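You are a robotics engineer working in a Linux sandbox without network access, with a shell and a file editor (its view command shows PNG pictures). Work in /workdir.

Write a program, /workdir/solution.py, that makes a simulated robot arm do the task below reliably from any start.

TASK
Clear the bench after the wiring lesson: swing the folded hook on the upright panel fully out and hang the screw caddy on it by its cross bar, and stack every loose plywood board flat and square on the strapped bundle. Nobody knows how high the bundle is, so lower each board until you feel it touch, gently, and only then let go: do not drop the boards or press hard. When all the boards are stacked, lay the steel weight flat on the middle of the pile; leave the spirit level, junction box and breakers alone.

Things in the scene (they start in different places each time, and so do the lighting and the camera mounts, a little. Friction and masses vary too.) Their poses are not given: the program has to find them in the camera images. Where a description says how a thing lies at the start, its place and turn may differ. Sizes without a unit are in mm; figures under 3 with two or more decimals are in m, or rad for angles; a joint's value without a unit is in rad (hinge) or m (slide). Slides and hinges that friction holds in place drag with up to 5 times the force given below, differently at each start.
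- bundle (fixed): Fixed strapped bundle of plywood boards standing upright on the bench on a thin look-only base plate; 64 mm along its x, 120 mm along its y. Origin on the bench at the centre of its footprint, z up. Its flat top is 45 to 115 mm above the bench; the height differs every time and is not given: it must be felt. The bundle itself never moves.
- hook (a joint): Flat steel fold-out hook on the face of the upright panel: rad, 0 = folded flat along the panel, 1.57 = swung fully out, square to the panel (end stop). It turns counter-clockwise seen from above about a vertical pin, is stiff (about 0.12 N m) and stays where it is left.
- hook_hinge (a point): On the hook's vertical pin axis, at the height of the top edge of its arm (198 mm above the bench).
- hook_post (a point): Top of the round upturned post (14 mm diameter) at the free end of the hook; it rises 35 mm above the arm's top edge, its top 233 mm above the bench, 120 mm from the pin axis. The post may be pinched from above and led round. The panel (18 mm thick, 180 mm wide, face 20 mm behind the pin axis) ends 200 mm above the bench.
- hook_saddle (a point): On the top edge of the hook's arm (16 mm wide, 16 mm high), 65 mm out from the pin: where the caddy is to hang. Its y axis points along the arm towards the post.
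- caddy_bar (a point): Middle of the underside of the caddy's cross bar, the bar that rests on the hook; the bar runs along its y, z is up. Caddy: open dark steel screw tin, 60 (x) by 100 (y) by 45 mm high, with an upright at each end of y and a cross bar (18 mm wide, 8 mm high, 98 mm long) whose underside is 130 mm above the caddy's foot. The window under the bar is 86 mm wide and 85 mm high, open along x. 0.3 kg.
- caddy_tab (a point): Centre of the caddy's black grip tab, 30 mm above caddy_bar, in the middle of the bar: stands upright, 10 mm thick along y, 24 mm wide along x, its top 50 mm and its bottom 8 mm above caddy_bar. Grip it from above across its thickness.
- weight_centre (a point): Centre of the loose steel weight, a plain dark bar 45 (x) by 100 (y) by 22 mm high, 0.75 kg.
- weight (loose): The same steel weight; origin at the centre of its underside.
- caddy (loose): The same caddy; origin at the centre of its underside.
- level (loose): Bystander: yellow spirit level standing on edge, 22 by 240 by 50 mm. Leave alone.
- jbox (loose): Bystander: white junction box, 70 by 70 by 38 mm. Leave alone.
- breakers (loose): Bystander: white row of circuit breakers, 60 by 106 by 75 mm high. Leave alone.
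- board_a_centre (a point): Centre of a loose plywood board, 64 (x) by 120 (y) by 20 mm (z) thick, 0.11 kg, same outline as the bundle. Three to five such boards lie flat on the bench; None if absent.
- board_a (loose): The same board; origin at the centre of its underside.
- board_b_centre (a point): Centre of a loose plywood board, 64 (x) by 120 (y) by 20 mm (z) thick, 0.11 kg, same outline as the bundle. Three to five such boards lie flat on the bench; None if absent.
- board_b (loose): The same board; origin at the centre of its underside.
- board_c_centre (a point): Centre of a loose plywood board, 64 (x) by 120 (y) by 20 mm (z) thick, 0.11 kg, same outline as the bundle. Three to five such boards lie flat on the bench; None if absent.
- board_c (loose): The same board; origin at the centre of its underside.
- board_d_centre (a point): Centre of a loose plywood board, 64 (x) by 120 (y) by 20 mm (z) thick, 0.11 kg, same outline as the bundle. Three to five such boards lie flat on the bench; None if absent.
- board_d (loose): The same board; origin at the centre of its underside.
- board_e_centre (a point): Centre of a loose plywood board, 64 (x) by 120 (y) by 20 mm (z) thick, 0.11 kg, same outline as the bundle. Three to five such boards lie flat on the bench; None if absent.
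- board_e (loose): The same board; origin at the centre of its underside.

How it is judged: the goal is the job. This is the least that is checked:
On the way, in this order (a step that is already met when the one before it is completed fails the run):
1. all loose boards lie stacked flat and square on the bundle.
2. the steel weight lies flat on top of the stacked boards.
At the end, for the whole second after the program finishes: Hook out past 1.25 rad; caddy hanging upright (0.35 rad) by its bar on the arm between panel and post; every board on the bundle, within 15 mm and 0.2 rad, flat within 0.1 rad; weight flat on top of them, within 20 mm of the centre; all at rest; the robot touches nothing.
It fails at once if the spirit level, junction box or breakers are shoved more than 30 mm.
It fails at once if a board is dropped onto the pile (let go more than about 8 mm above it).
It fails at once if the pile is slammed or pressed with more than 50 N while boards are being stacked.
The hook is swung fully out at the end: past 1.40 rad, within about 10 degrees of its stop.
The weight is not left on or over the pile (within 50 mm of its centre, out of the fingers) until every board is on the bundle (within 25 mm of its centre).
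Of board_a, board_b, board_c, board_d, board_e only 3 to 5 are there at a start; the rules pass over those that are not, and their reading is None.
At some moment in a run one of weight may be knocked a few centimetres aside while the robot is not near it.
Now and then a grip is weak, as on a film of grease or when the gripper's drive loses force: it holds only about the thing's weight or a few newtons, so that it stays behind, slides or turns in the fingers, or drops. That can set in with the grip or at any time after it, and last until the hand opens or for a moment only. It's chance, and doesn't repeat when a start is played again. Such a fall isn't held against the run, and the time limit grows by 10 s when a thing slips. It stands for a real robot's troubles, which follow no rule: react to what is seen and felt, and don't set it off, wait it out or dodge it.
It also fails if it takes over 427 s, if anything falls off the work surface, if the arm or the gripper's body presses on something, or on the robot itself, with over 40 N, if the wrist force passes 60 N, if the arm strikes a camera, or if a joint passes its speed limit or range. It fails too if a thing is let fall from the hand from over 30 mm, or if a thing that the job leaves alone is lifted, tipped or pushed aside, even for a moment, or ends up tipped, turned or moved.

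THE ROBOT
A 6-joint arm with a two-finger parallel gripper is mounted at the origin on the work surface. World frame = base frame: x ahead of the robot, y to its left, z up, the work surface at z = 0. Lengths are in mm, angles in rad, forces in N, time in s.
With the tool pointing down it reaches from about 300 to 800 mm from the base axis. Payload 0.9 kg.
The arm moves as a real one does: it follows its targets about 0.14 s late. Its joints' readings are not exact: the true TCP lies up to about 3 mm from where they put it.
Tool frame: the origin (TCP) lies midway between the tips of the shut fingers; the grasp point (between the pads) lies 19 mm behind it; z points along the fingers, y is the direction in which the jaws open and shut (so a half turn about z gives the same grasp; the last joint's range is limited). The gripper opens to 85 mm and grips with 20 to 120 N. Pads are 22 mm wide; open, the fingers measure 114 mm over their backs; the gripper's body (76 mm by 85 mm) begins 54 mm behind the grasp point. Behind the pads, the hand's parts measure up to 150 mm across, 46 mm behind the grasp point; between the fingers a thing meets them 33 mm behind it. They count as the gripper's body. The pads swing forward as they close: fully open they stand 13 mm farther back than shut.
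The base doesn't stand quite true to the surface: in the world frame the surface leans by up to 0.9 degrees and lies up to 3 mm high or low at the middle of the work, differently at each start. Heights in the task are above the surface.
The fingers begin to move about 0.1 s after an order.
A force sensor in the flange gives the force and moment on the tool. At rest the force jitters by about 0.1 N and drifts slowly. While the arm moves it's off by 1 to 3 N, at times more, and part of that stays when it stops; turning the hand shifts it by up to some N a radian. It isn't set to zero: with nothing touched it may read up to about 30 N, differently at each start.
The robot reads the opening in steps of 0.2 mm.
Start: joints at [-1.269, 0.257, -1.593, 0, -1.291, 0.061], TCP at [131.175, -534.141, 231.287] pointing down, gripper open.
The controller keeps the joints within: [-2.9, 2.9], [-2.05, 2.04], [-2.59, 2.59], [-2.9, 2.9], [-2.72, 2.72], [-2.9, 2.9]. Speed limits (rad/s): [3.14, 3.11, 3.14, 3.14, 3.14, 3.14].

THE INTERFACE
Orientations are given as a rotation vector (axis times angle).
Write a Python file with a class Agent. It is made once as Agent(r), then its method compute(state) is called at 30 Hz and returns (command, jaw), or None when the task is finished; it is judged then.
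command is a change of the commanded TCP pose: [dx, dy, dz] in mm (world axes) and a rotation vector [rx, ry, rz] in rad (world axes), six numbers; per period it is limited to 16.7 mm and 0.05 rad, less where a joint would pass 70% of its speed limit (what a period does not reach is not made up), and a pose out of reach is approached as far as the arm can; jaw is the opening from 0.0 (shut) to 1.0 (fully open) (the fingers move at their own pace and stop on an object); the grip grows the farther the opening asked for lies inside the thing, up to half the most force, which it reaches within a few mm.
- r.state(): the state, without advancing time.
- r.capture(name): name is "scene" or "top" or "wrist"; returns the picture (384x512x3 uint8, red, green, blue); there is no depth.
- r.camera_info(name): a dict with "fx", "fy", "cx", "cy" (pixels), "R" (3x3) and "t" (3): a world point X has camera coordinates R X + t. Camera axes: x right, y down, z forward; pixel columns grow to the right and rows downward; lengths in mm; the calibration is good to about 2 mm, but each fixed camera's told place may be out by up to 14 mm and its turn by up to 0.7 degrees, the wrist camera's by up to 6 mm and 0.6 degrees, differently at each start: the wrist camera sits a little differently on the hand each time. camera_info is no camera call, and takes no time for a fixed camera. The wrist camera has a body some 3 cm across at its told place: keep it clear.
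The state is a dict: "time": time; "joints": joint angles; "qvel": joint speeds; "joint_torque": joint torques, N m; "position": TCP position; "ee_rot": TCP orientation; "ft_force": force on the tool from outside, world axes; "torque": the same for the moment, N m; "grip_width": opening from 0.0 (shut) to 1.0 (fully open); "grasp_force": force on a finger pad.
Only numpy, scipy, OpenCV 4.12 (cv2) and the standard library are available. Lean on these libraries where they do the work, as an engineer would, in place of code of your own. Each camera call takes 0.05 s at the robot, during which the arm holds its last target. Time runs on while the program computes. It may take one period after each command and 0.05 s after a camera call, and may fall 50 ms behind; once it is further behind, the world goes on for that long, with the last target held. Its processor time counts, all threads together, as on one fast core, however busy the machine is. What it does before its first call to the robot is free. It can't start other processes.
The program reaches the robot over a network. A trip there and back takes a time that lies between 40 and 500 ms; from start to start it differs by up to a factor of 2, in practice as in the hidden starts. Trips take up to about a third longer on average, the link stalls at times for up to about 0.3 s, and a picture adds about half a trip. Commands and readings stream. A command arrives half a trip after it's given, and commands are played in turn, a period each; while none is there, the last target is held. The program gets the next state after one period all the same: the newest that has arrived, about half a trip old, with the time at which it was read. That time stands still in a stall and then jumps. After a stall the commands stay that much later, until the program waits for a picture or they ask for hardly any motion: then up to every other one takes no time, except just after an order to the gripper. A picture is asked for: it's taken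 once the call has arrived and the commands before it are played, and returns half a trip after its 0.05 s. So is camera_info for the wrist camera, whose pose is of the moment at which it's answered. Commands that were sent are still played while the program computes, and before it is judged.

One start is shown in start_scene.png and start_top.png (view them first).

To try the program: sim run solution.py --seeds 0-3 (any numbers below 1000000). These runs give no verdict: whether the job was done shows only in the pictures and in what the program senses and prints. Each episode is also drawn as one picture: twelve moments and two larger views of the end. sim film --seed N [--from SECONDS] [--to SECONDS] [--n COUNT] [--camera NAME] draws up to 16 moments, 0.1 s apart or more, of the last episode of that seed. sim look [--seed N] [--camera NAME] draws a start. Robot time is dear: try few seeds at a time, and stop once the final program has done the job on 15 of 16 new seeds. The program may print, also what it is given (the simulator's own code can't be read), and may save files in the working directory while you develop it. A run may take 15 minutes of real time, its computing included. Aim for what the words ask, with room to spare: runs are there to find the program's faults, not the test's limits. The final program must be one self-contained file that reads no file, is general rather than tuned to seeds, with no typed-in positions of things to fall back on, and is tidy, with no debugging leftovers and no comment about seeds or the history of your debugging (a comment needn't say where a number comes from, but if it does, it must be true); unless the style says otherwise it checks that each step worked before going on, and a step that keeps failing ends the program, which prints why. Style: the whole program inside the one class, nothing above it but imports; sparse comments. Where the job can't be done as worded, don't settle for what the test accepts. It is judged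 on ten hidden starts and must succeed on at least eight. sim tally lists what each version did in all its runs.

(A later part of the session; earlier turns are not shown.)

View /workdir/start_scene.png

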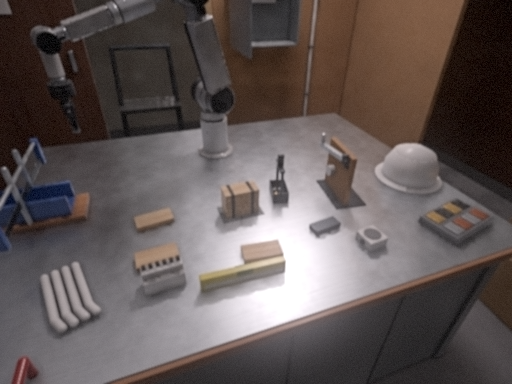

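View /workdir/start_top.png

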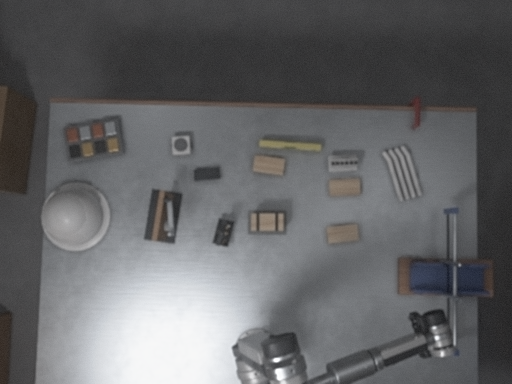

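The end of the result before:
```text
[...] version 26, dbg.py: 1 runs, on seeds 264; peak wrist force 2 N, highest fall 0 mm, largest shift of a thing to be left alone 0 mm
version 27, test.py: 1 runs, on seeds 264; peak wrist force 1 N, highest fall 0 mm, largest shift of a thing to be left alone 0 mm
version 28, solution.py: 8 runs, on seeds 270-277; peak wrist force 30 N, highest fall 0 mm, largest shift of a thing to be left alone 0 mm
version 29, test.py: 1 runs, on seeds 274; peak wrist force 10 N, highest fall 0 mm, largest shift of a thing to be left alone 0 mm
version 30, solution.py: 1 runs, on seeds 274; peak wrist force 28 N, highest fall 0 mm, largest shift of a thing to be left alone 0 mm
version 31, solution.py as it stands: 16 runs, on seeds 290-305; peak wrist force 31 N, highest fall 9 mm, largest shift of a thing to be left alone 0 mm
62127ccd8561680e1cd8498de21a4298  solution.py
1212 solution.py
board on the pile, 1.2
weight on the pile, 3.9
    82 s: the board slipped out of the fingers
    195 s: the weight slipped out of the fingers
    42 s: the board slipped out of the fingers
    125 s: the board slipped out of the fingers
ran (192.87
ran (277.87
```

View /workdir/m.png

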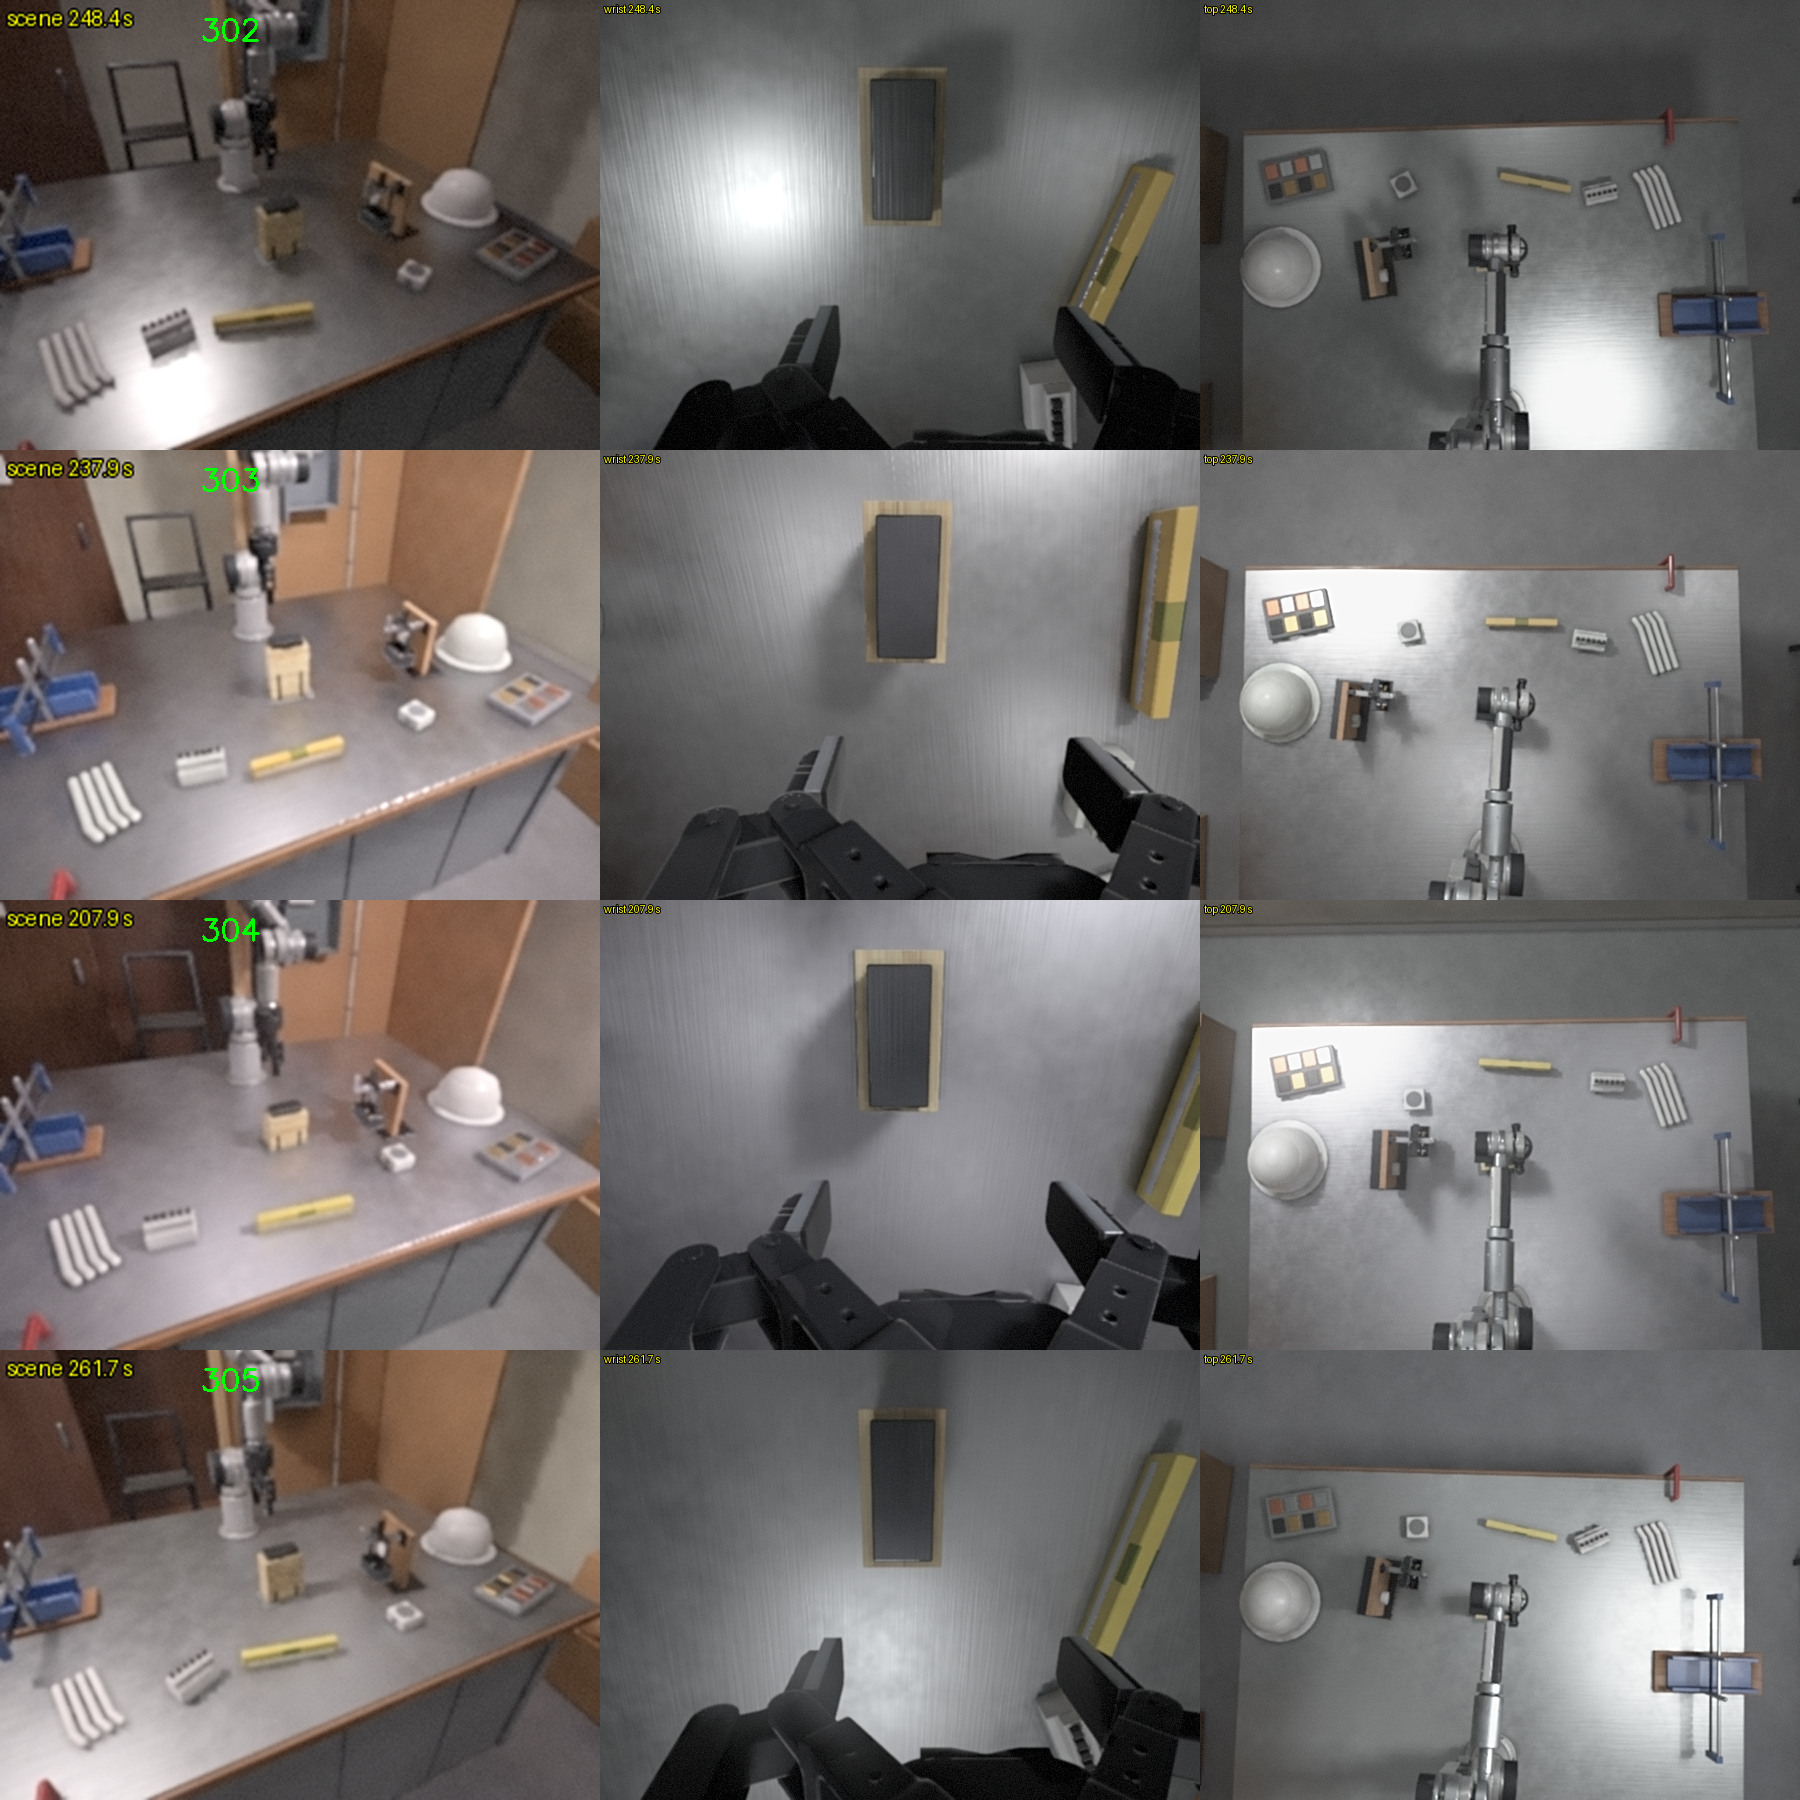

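```bash
cd /workdir && sim film --seed 290 --from 238 --to 261 --n 16 --camera wrist; cp $(ls -t pics/part_*_290.png | head -1) m1.png; grep -A9 "seed 290:" k1.txt | head -12
for s in $(seq 240 251); do [ $s = 249 ] && continue; sim film --seed $s --from 0 --to 500 --n 2 --camera top >/dev/null; done; python3 - <<'E'
import cv2,numpy as np,glob,os
o=[]
for s in range(240,252):
    if s==249: continue
    im=cv2.imread(max(glob.glob(f'pics/part_*_{s}.png'),key=os.path.getmtime),0); a,b=im[:,:600],im[:,600:]
    z=cv2.resize(np.dstack([b,b,a])[140:270,170:450],None,fx=2.3,fy=2.3,interpolation=cv2.INTER_CUBIC); cv2.putText(z,str(s),(5,25),0,1,(0,255,0),2); o.append(z)
o.append(o[0]*0); cv2.imwrite('m.png',np.vstack([np.hstack(o[i:i+3]) for i in range(0,12,3)]))
E
```

View /workdir/m1.png

View /workdir/m.png

```text
picture: /workdir/pics/part_16_290.png
seed 290: ran (267.02 s, 13.46 s of it while the program computed)
  peaks (forces smoothed over 0.04 s; joint_speed as a share of its limit): {'wrist_N': 26.83, 'joint_speed': 0.62}
  printed:
    84 s: board on the pile, 0.7 mm off centre
    110 s: board on the pile, 0.8 mm off centre
    135 s: board on the pile, 0.8 mm off centre
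    162 s: board on the pile, 1.2 mm off centre
    189 s: board on the pile, 1.2 mm off centre
    216 s: weight on the pile, 0.6 mm off centre
    235 s: hook out at 1.57 rad
```

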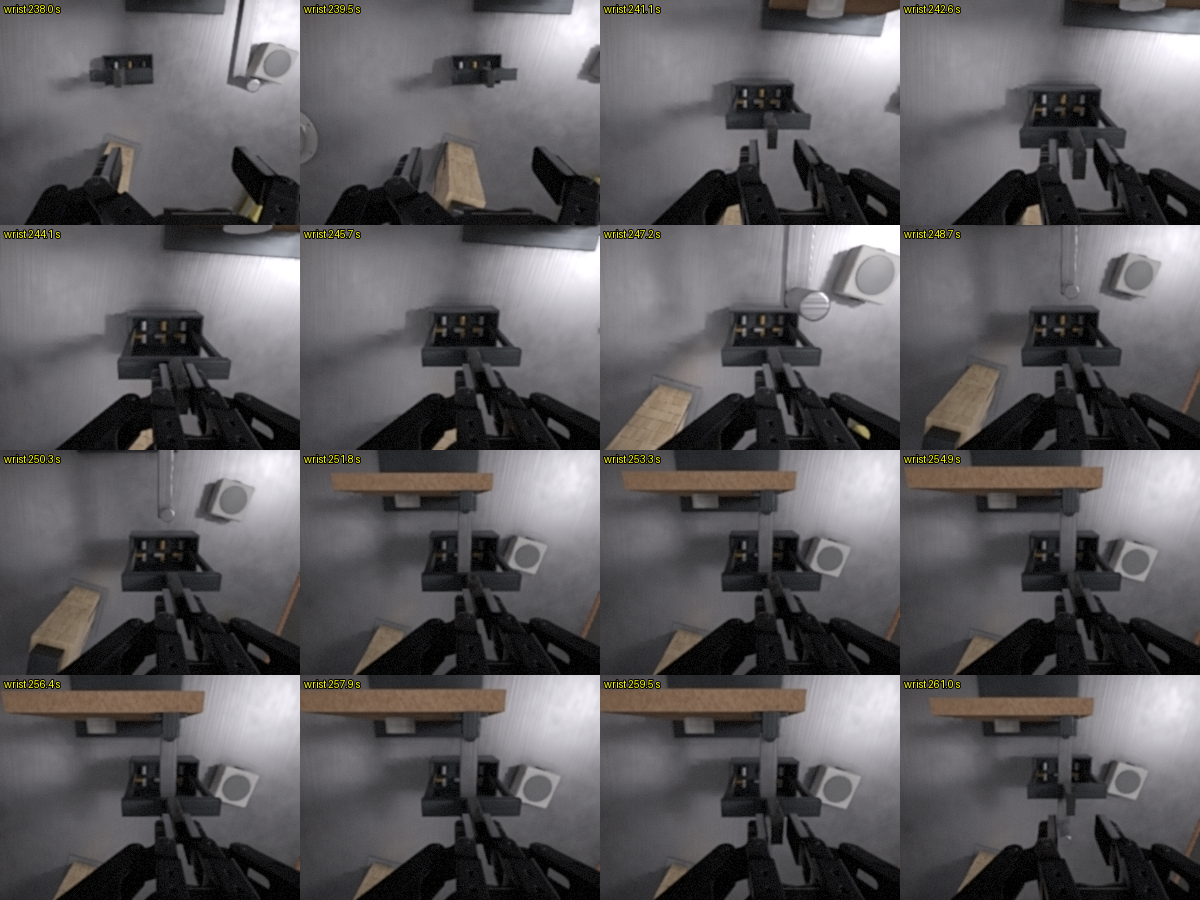

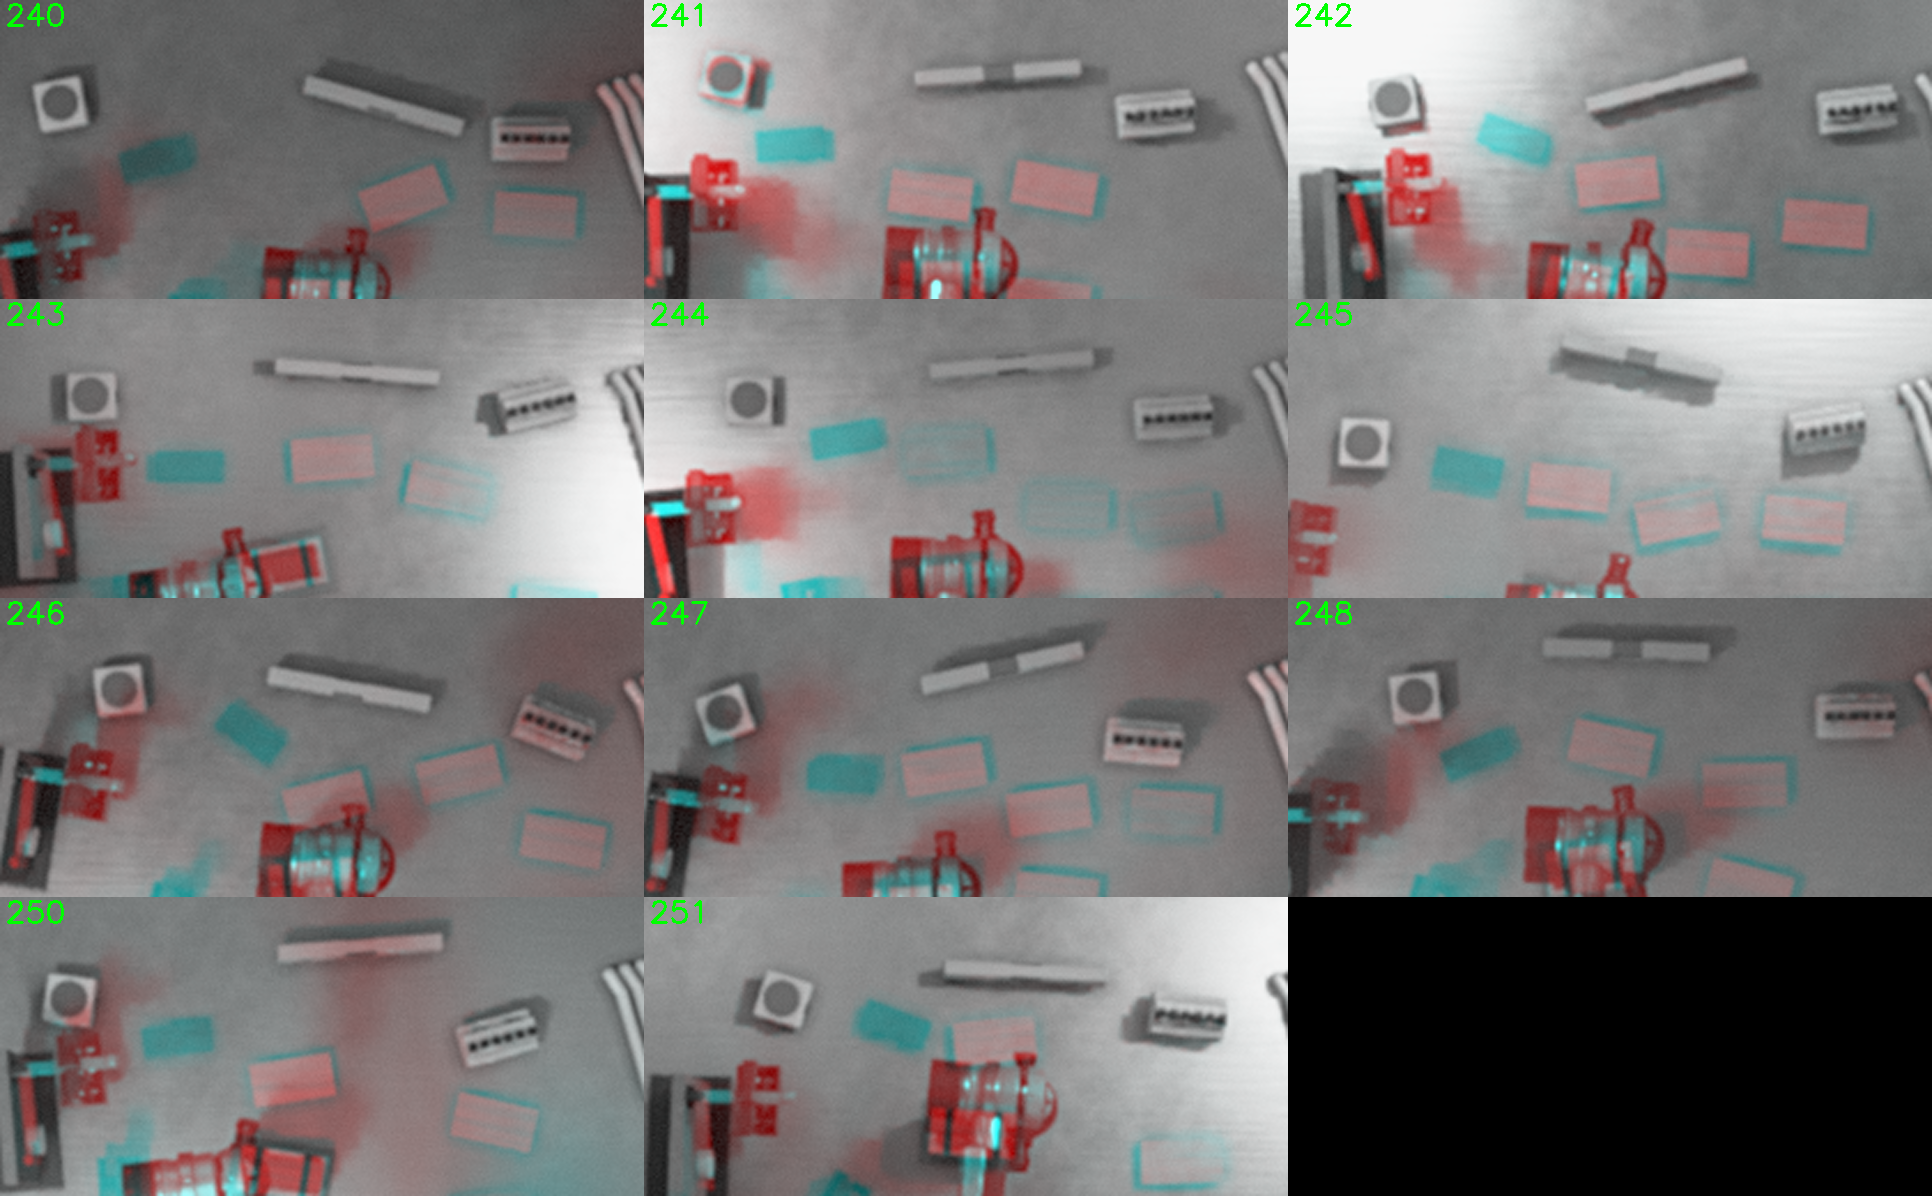

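```bash
cd /workdir && sim film --seed 290 --from 257.6 --to 260 --n 9 --camera wrist; cp $(ls -t pics/part_*_290.png | head -1) m1.png; sim film --seed 241 --from 10 --to 237 --n 16 --camera top; python3 - <<'E'
import cv2,numpy as np,glob,os
im=cv2.imread(max(glob.glob('pics/part_*_241.png'),key=os.path.getmtime)); o=[]
for r in range(4):
    o.append(np.hstack([np.vstack([cv2.resize(im[225*r:225*r+12,300*c:300*c+120],(400,30)),cv2.resize(im[225*r+70:225*r+120,300*c+75:300*c+155],None,fx=5,fy=5,interpolation=cv2.INTER_CUBIC)]) for c in range(4)]))
cv2.imwrite('m.png',np.vstack(o))
E
```

View /workdir/m1.png

View /workdir/m.png

```text
picture: /workdir/pics/part_28_290.png
picture: /workdir/pics/part_29_241.png
```

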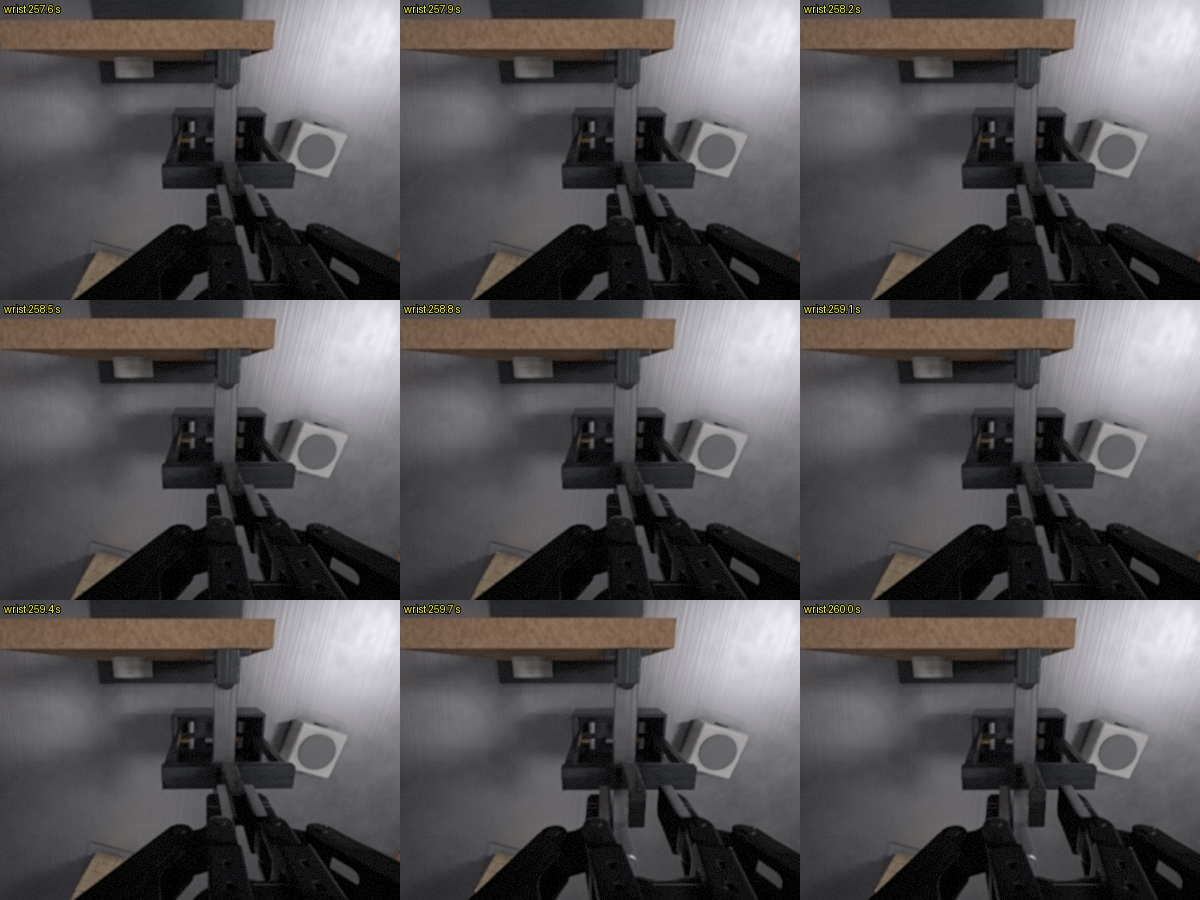

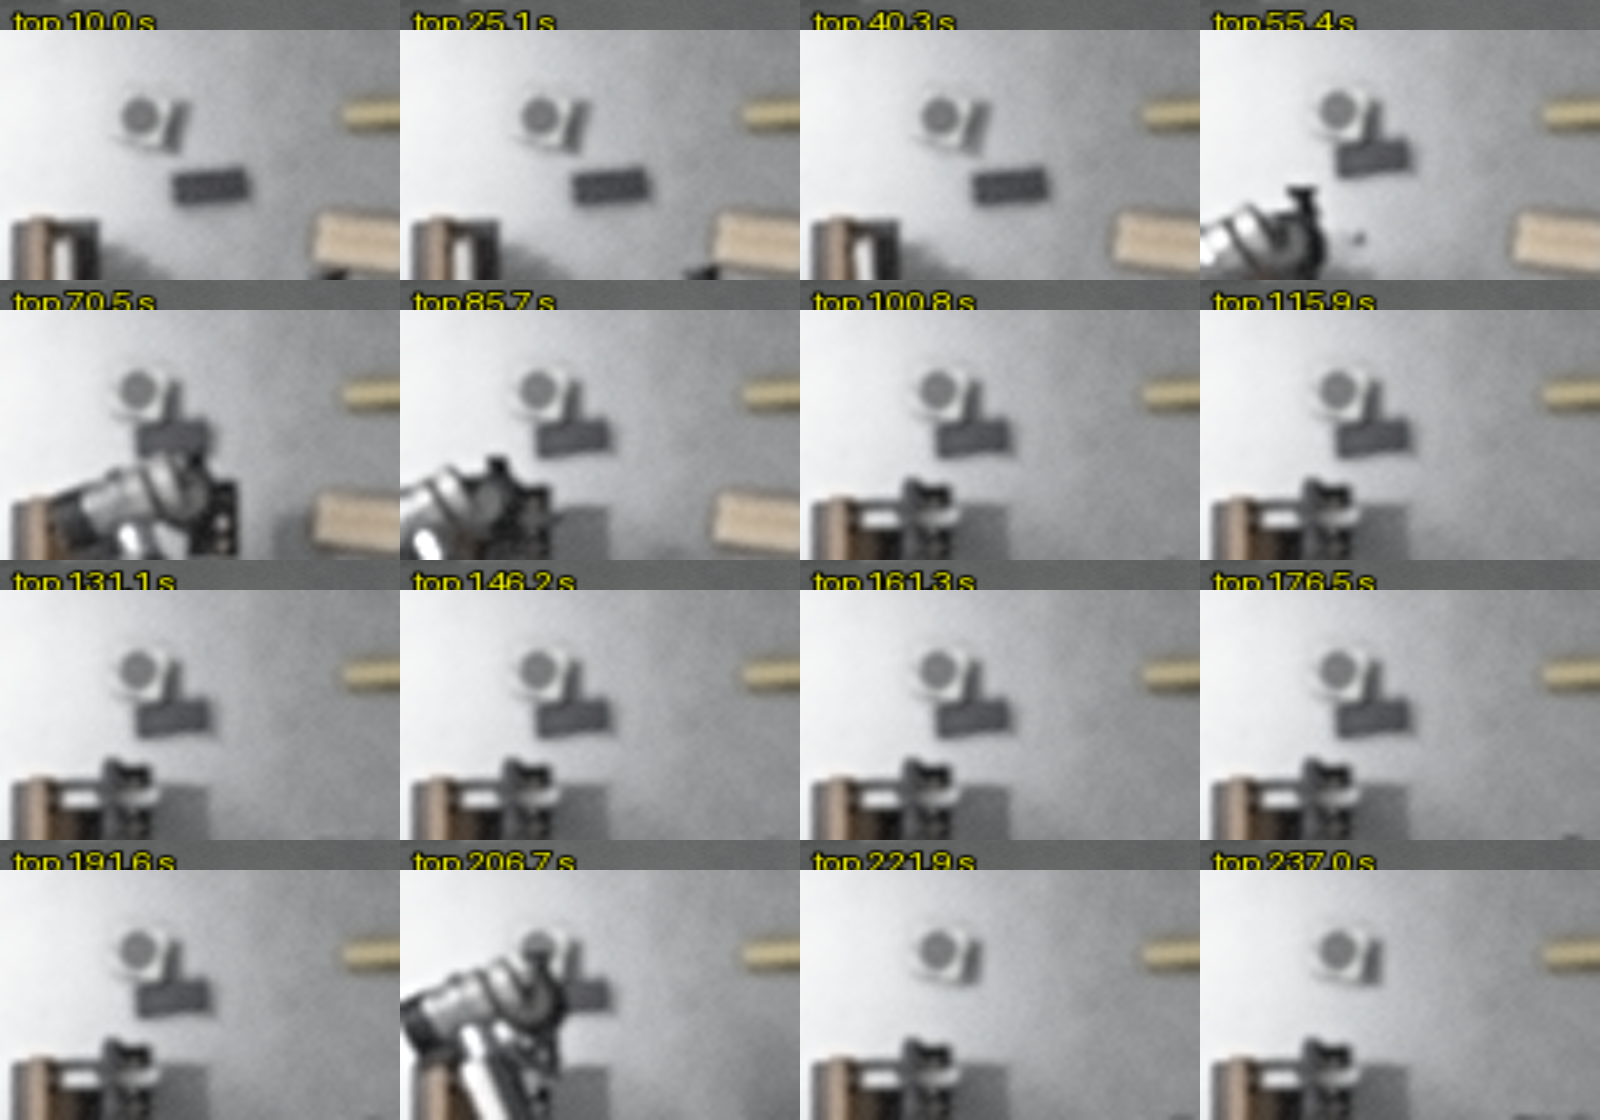

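```bash
cd /workdir && cat k[1-4].txt | python3 -c "
import sys,re
for l in sys.stdin:
    m=re.match(r'seed (\d+): ran .*, ([\d.]+) s of',l)
    if m: print('\n',m[1],'cpu',m[2],end=': '); p=0
    m=re.match(r'\s+(\d+) s: (?:the )?(\w+) (\w+)(?:.*, ([\d.]+) mm)?',l)
    if m: t=int(m[1]); print(f'{m[2][0]}{\"!\" if m[3]==\"slipped\" else \"\"}{t}(+{t-p},{m[4] or \"\"})',end=' '); p=t
"
```

```text

 290 cpu 13.46: b84(+84,0.7) b110(+26,0.8) b135(+25,0.8) b162(+27,1.2) b189(+27,1.2) w216(+27,0.6) h235(+19,) c262(+27,) w265(+3,0.6) 
 291 cpu 13.95: b74(+74,0.4) b!82(+8,) b110(+28,0.2) b134(+24,0.4) b160(+26,0.3) b186(+26,0.7) w!195(+9,) w226(+31,1.2) h243(+17,) c274(+31,) w276(+2,2.1) 
 292 cpu 9.46: b82(+82,0.8) b106(+24,0.7) b131(+25,0.5) b157(+26,0.8) b182(+25,0.8) w209(+27,1.3) h232(+23,) c270(+38,) w273(+3,1.6) 
 293 cpu 8.68: b!42(+42,) b72(+30,0.4) b95(+23,0.5) b119(+24,0.4) w142(+23,1.2) h159(+17,) c189(+30,) w191(+2,1.1) 
 294 cpu 8.43: b78(+78,0.5) b102(+24,0.5) b126(+24,0.6) b152(+26,0.4) w177(+25,1.3) h198(+21,) c230(+32,) w233(+3,1.2) 
 295 cpu 8.39: b78(+78,0.3) b100(+22,0.8) b123(+23,0.2) b147(+24,0.7) w171(+24,1.1) h189(+18,) c218(+29,) w220(+2,1.4) 
 296 cpu 12.06: b79(+79,0.7) b102(+23,0.7) b126(+24,0.8) b151(+25,0.9) w175(+24,1.7) h193(+18,) c224(+31,) w227(+3,3.9) 
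 297 cpu 7.88: b81(+81,0.7) b105(+24,0.7) b130(+25,0.5) w153(+23,1.3) h172(+19,) c203(+31,) w206(+3,1.1) 
 298 cpu 7.82: b75(+75,0.3) b98(+23,0.8) b127(+29,0.6) w154(+27,0.9) h177(+23,) c205(+28,) w208(+3,0.4) 
 299 cpu 9.88: b69(+69,0.5) b92(+23,0.6) b116(+24,0.3) b141(+25,0.1) b166(+25,0.3) w188(+22,0.8) h206(+18,) c236(+30,) w239(+3,0.8) 
 300 cpu 8.55: b69(+69,0.5) b93(+24,0.6) b118(+25,0.7) b144(+26,0.5) w168(+24,1.1) h187(+19,) c218(+31,) w220(+2,1.5) 
 301 cpu 8.7: b68(+68,0.6) b93(+25,0.5) b117(+24,0.6) b143(+26,0.2) w168(+25,1.2) h187(+19,) c218(+31,) w221(+3,1.2) 
 302 cpu 9.61: b79(+79,0.7) b102(+23,0.6) b125(+23,0.7) b149(+24,0.4) b174(+25,0.4) w196(+22,1.6) h213(+17,) c244(+31,) w247(+3,1.7) 
 303 cpu 9.38: b65(+65,0.8) b92(+27,1.0) b116(+24,1.1) b!125(+9,) b153(+28,0.9) w181(+28,1.5) h199(+18,) c233(+34,) w236(+3,2.9) 
 304 cpu 8.67: b74(+74,0.8) b98(+24,0.7) b132(+34,0.8) w158(+26,1.3) h175(+17,) c204(+29,) w206(+2,2.1) 
 305 cpu 12.77: b88(+88,1.0) b111(+23,0.9) b134(+23,0.9) b161(+27,0.4) b185(+24,0.1) w209(+24,1.0) h226(+17,) c257(+31,) w260(+3,1.0)
```

```bash
cd /workdir && cat > rel.py <<'E'
import sys,subprocess,cv2,numpy as np
rows=[]
for x in sys.argv[1:]:
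    s,a,b=x.split(':'); f=subprocess.run(f'sim film --seed {s} --from {a} --to {b} --n 8 --camera wrist'.split(),capture_output=True,text=True).stdout.split()[-1]
    im=cv2.imread(f); T=[im[300*r:300*r+300,400*c:400*c+400] for r in range(3) for c in range(3)][:8]
    r=np.hstack([cv2.resize(t[:,:330],(248,225),interpolation=cv2.INTER_AREA) for t in T]); cv2.putText(r,s,(5,40),0,.8,(0,255,0),2); rows.append(cv2.convertScaleAbs(r,alpha=1.3))
cv2.imwrite('m.png',np.vstack(rows))
E
python3 rel.py 304:108:130 298:106:125 305:50:86 290:48:82 303:73:90 292:242:268
```

View /workdir/m.png

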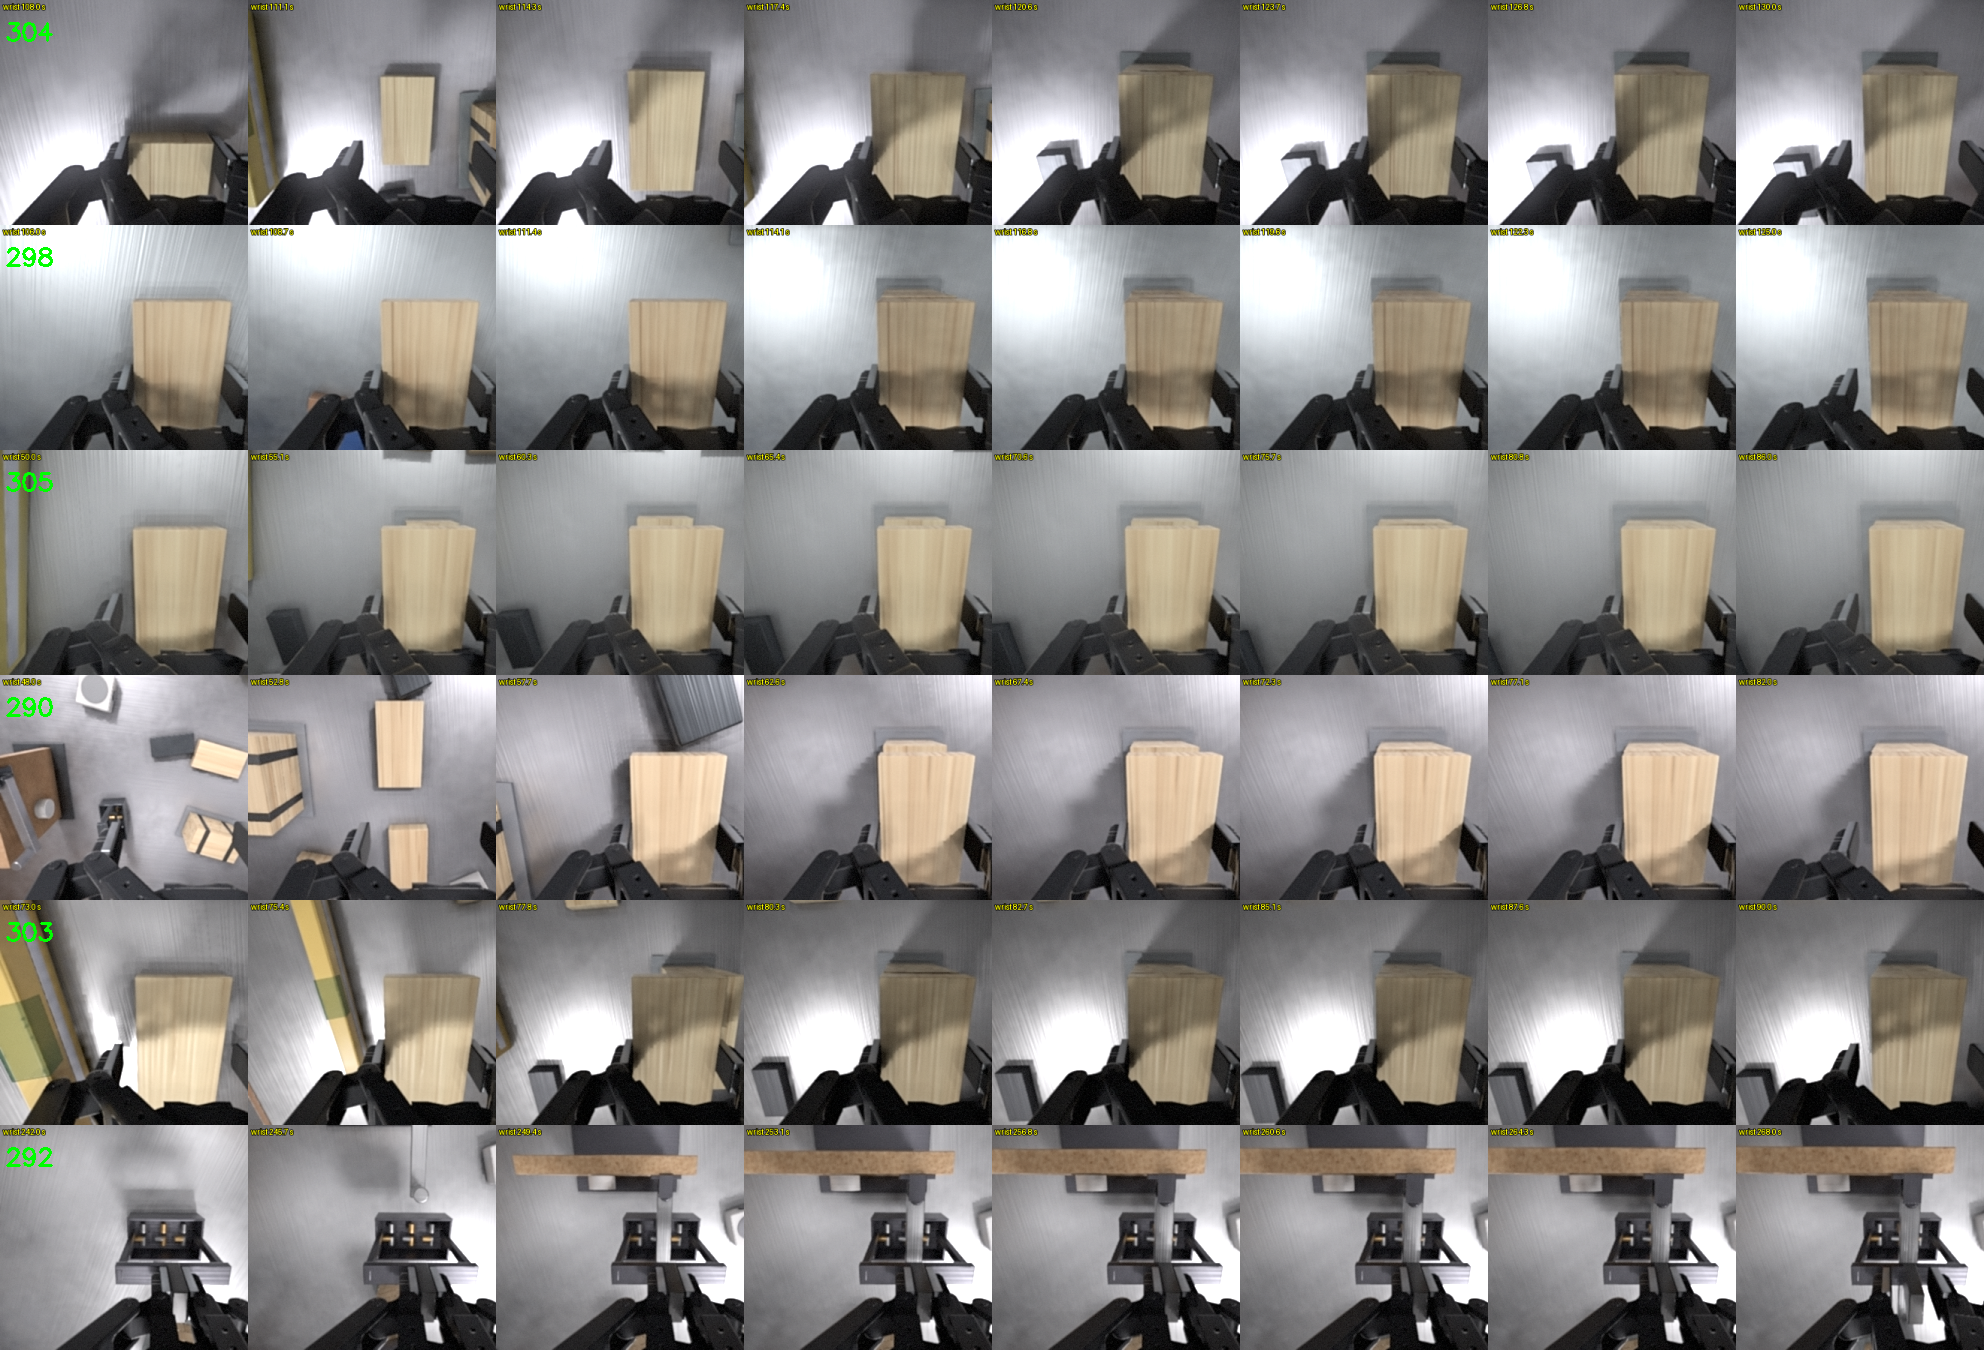

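```bash
cd /workdir && python3 rel.py 304:104.5:108 304:108.2:110.3 293:40:42.5 303:122.5:125.5 291:79.5:82.5 291:192.5:195.5; md5sum solution.py
```

View /workdir/m.png

```text
62127ccd8561680e1cd8498de21a4298  solution.py
```

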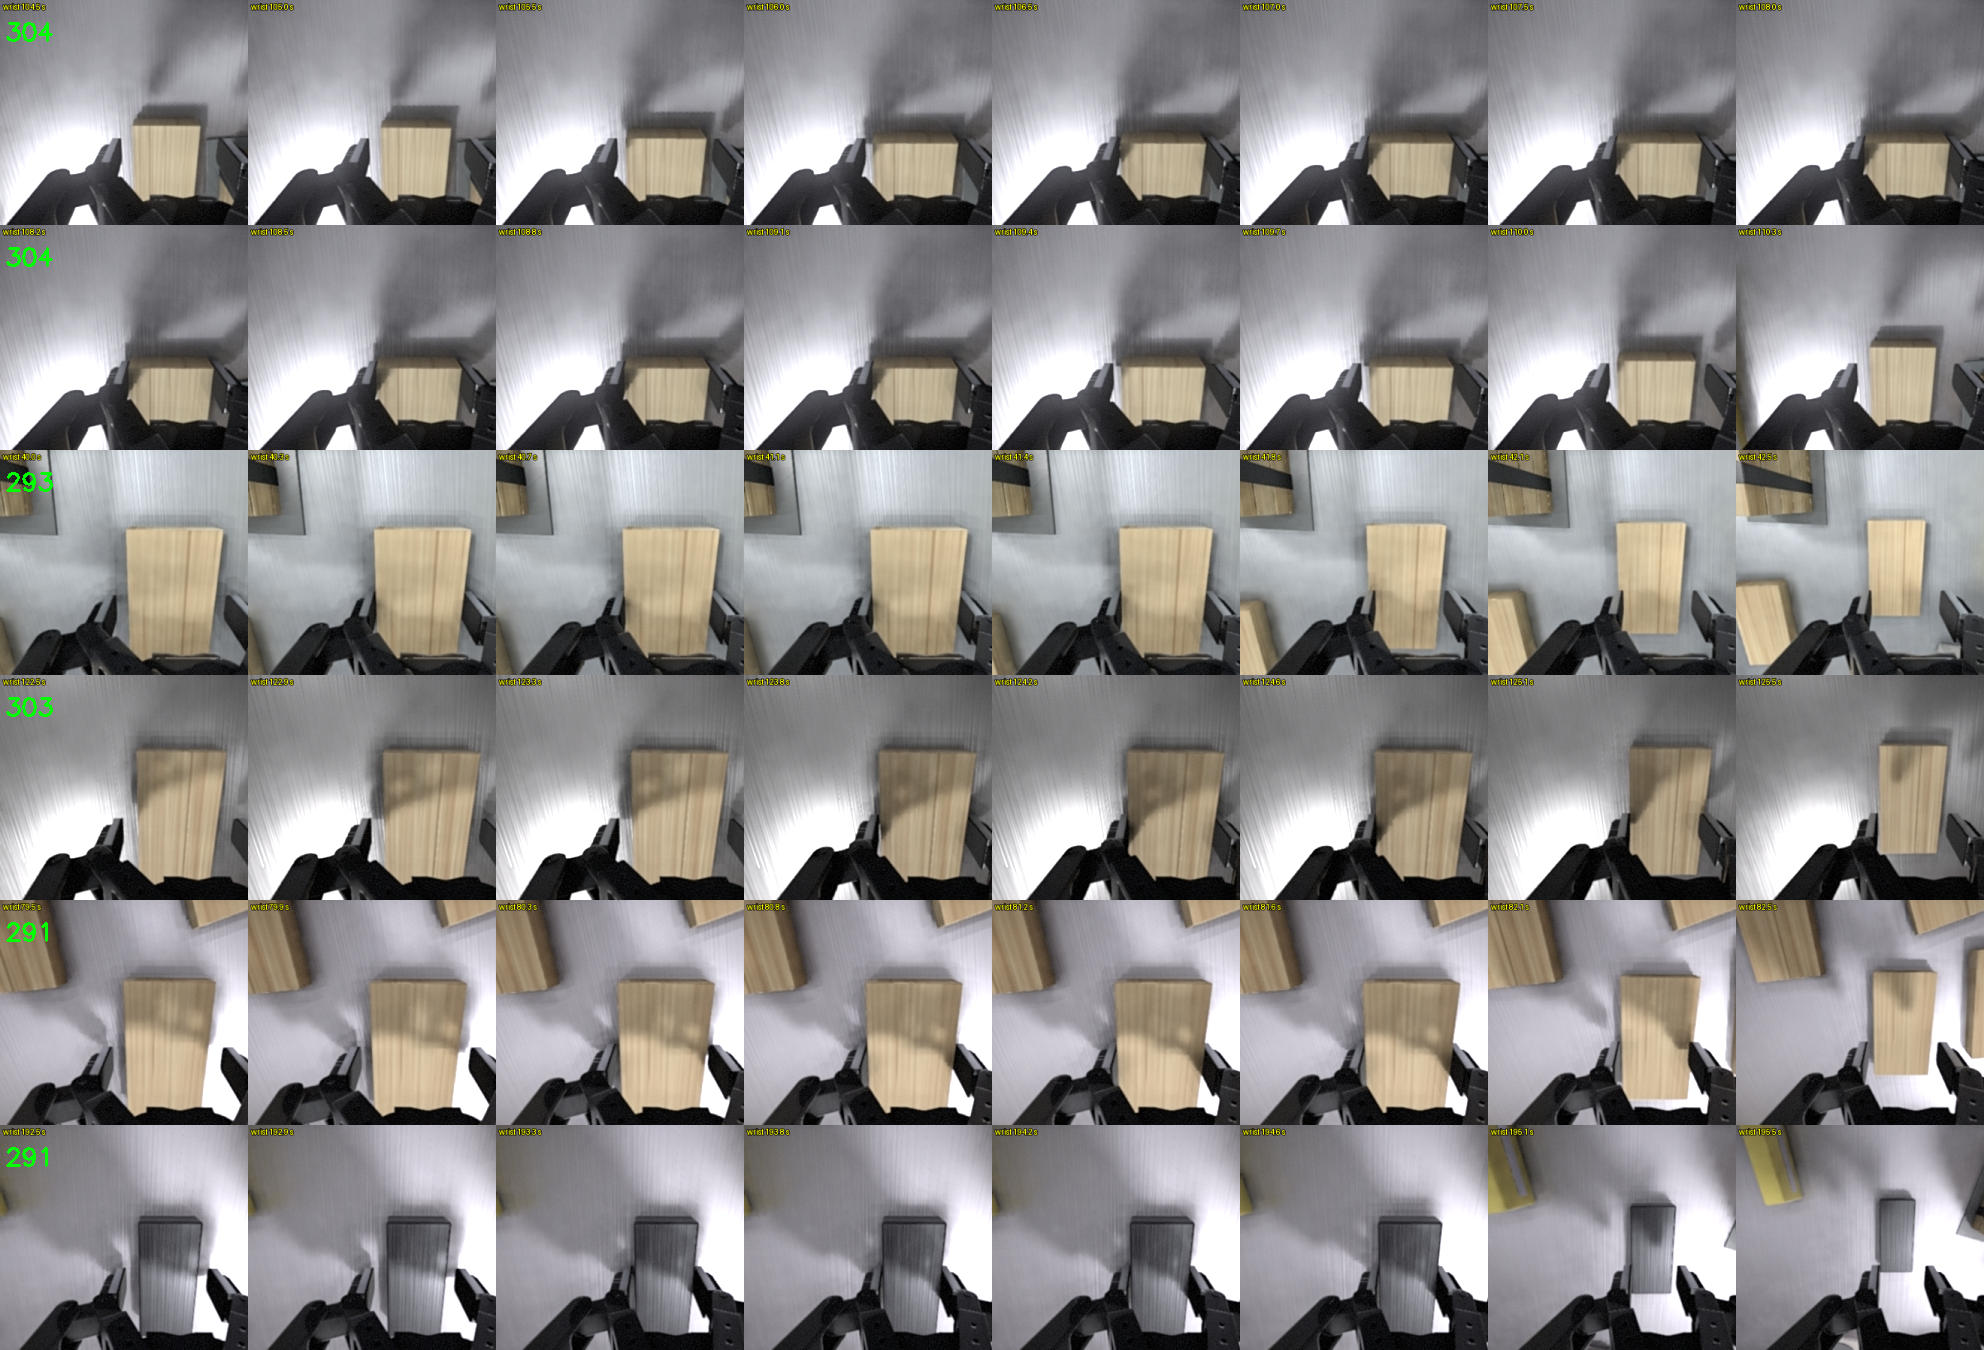

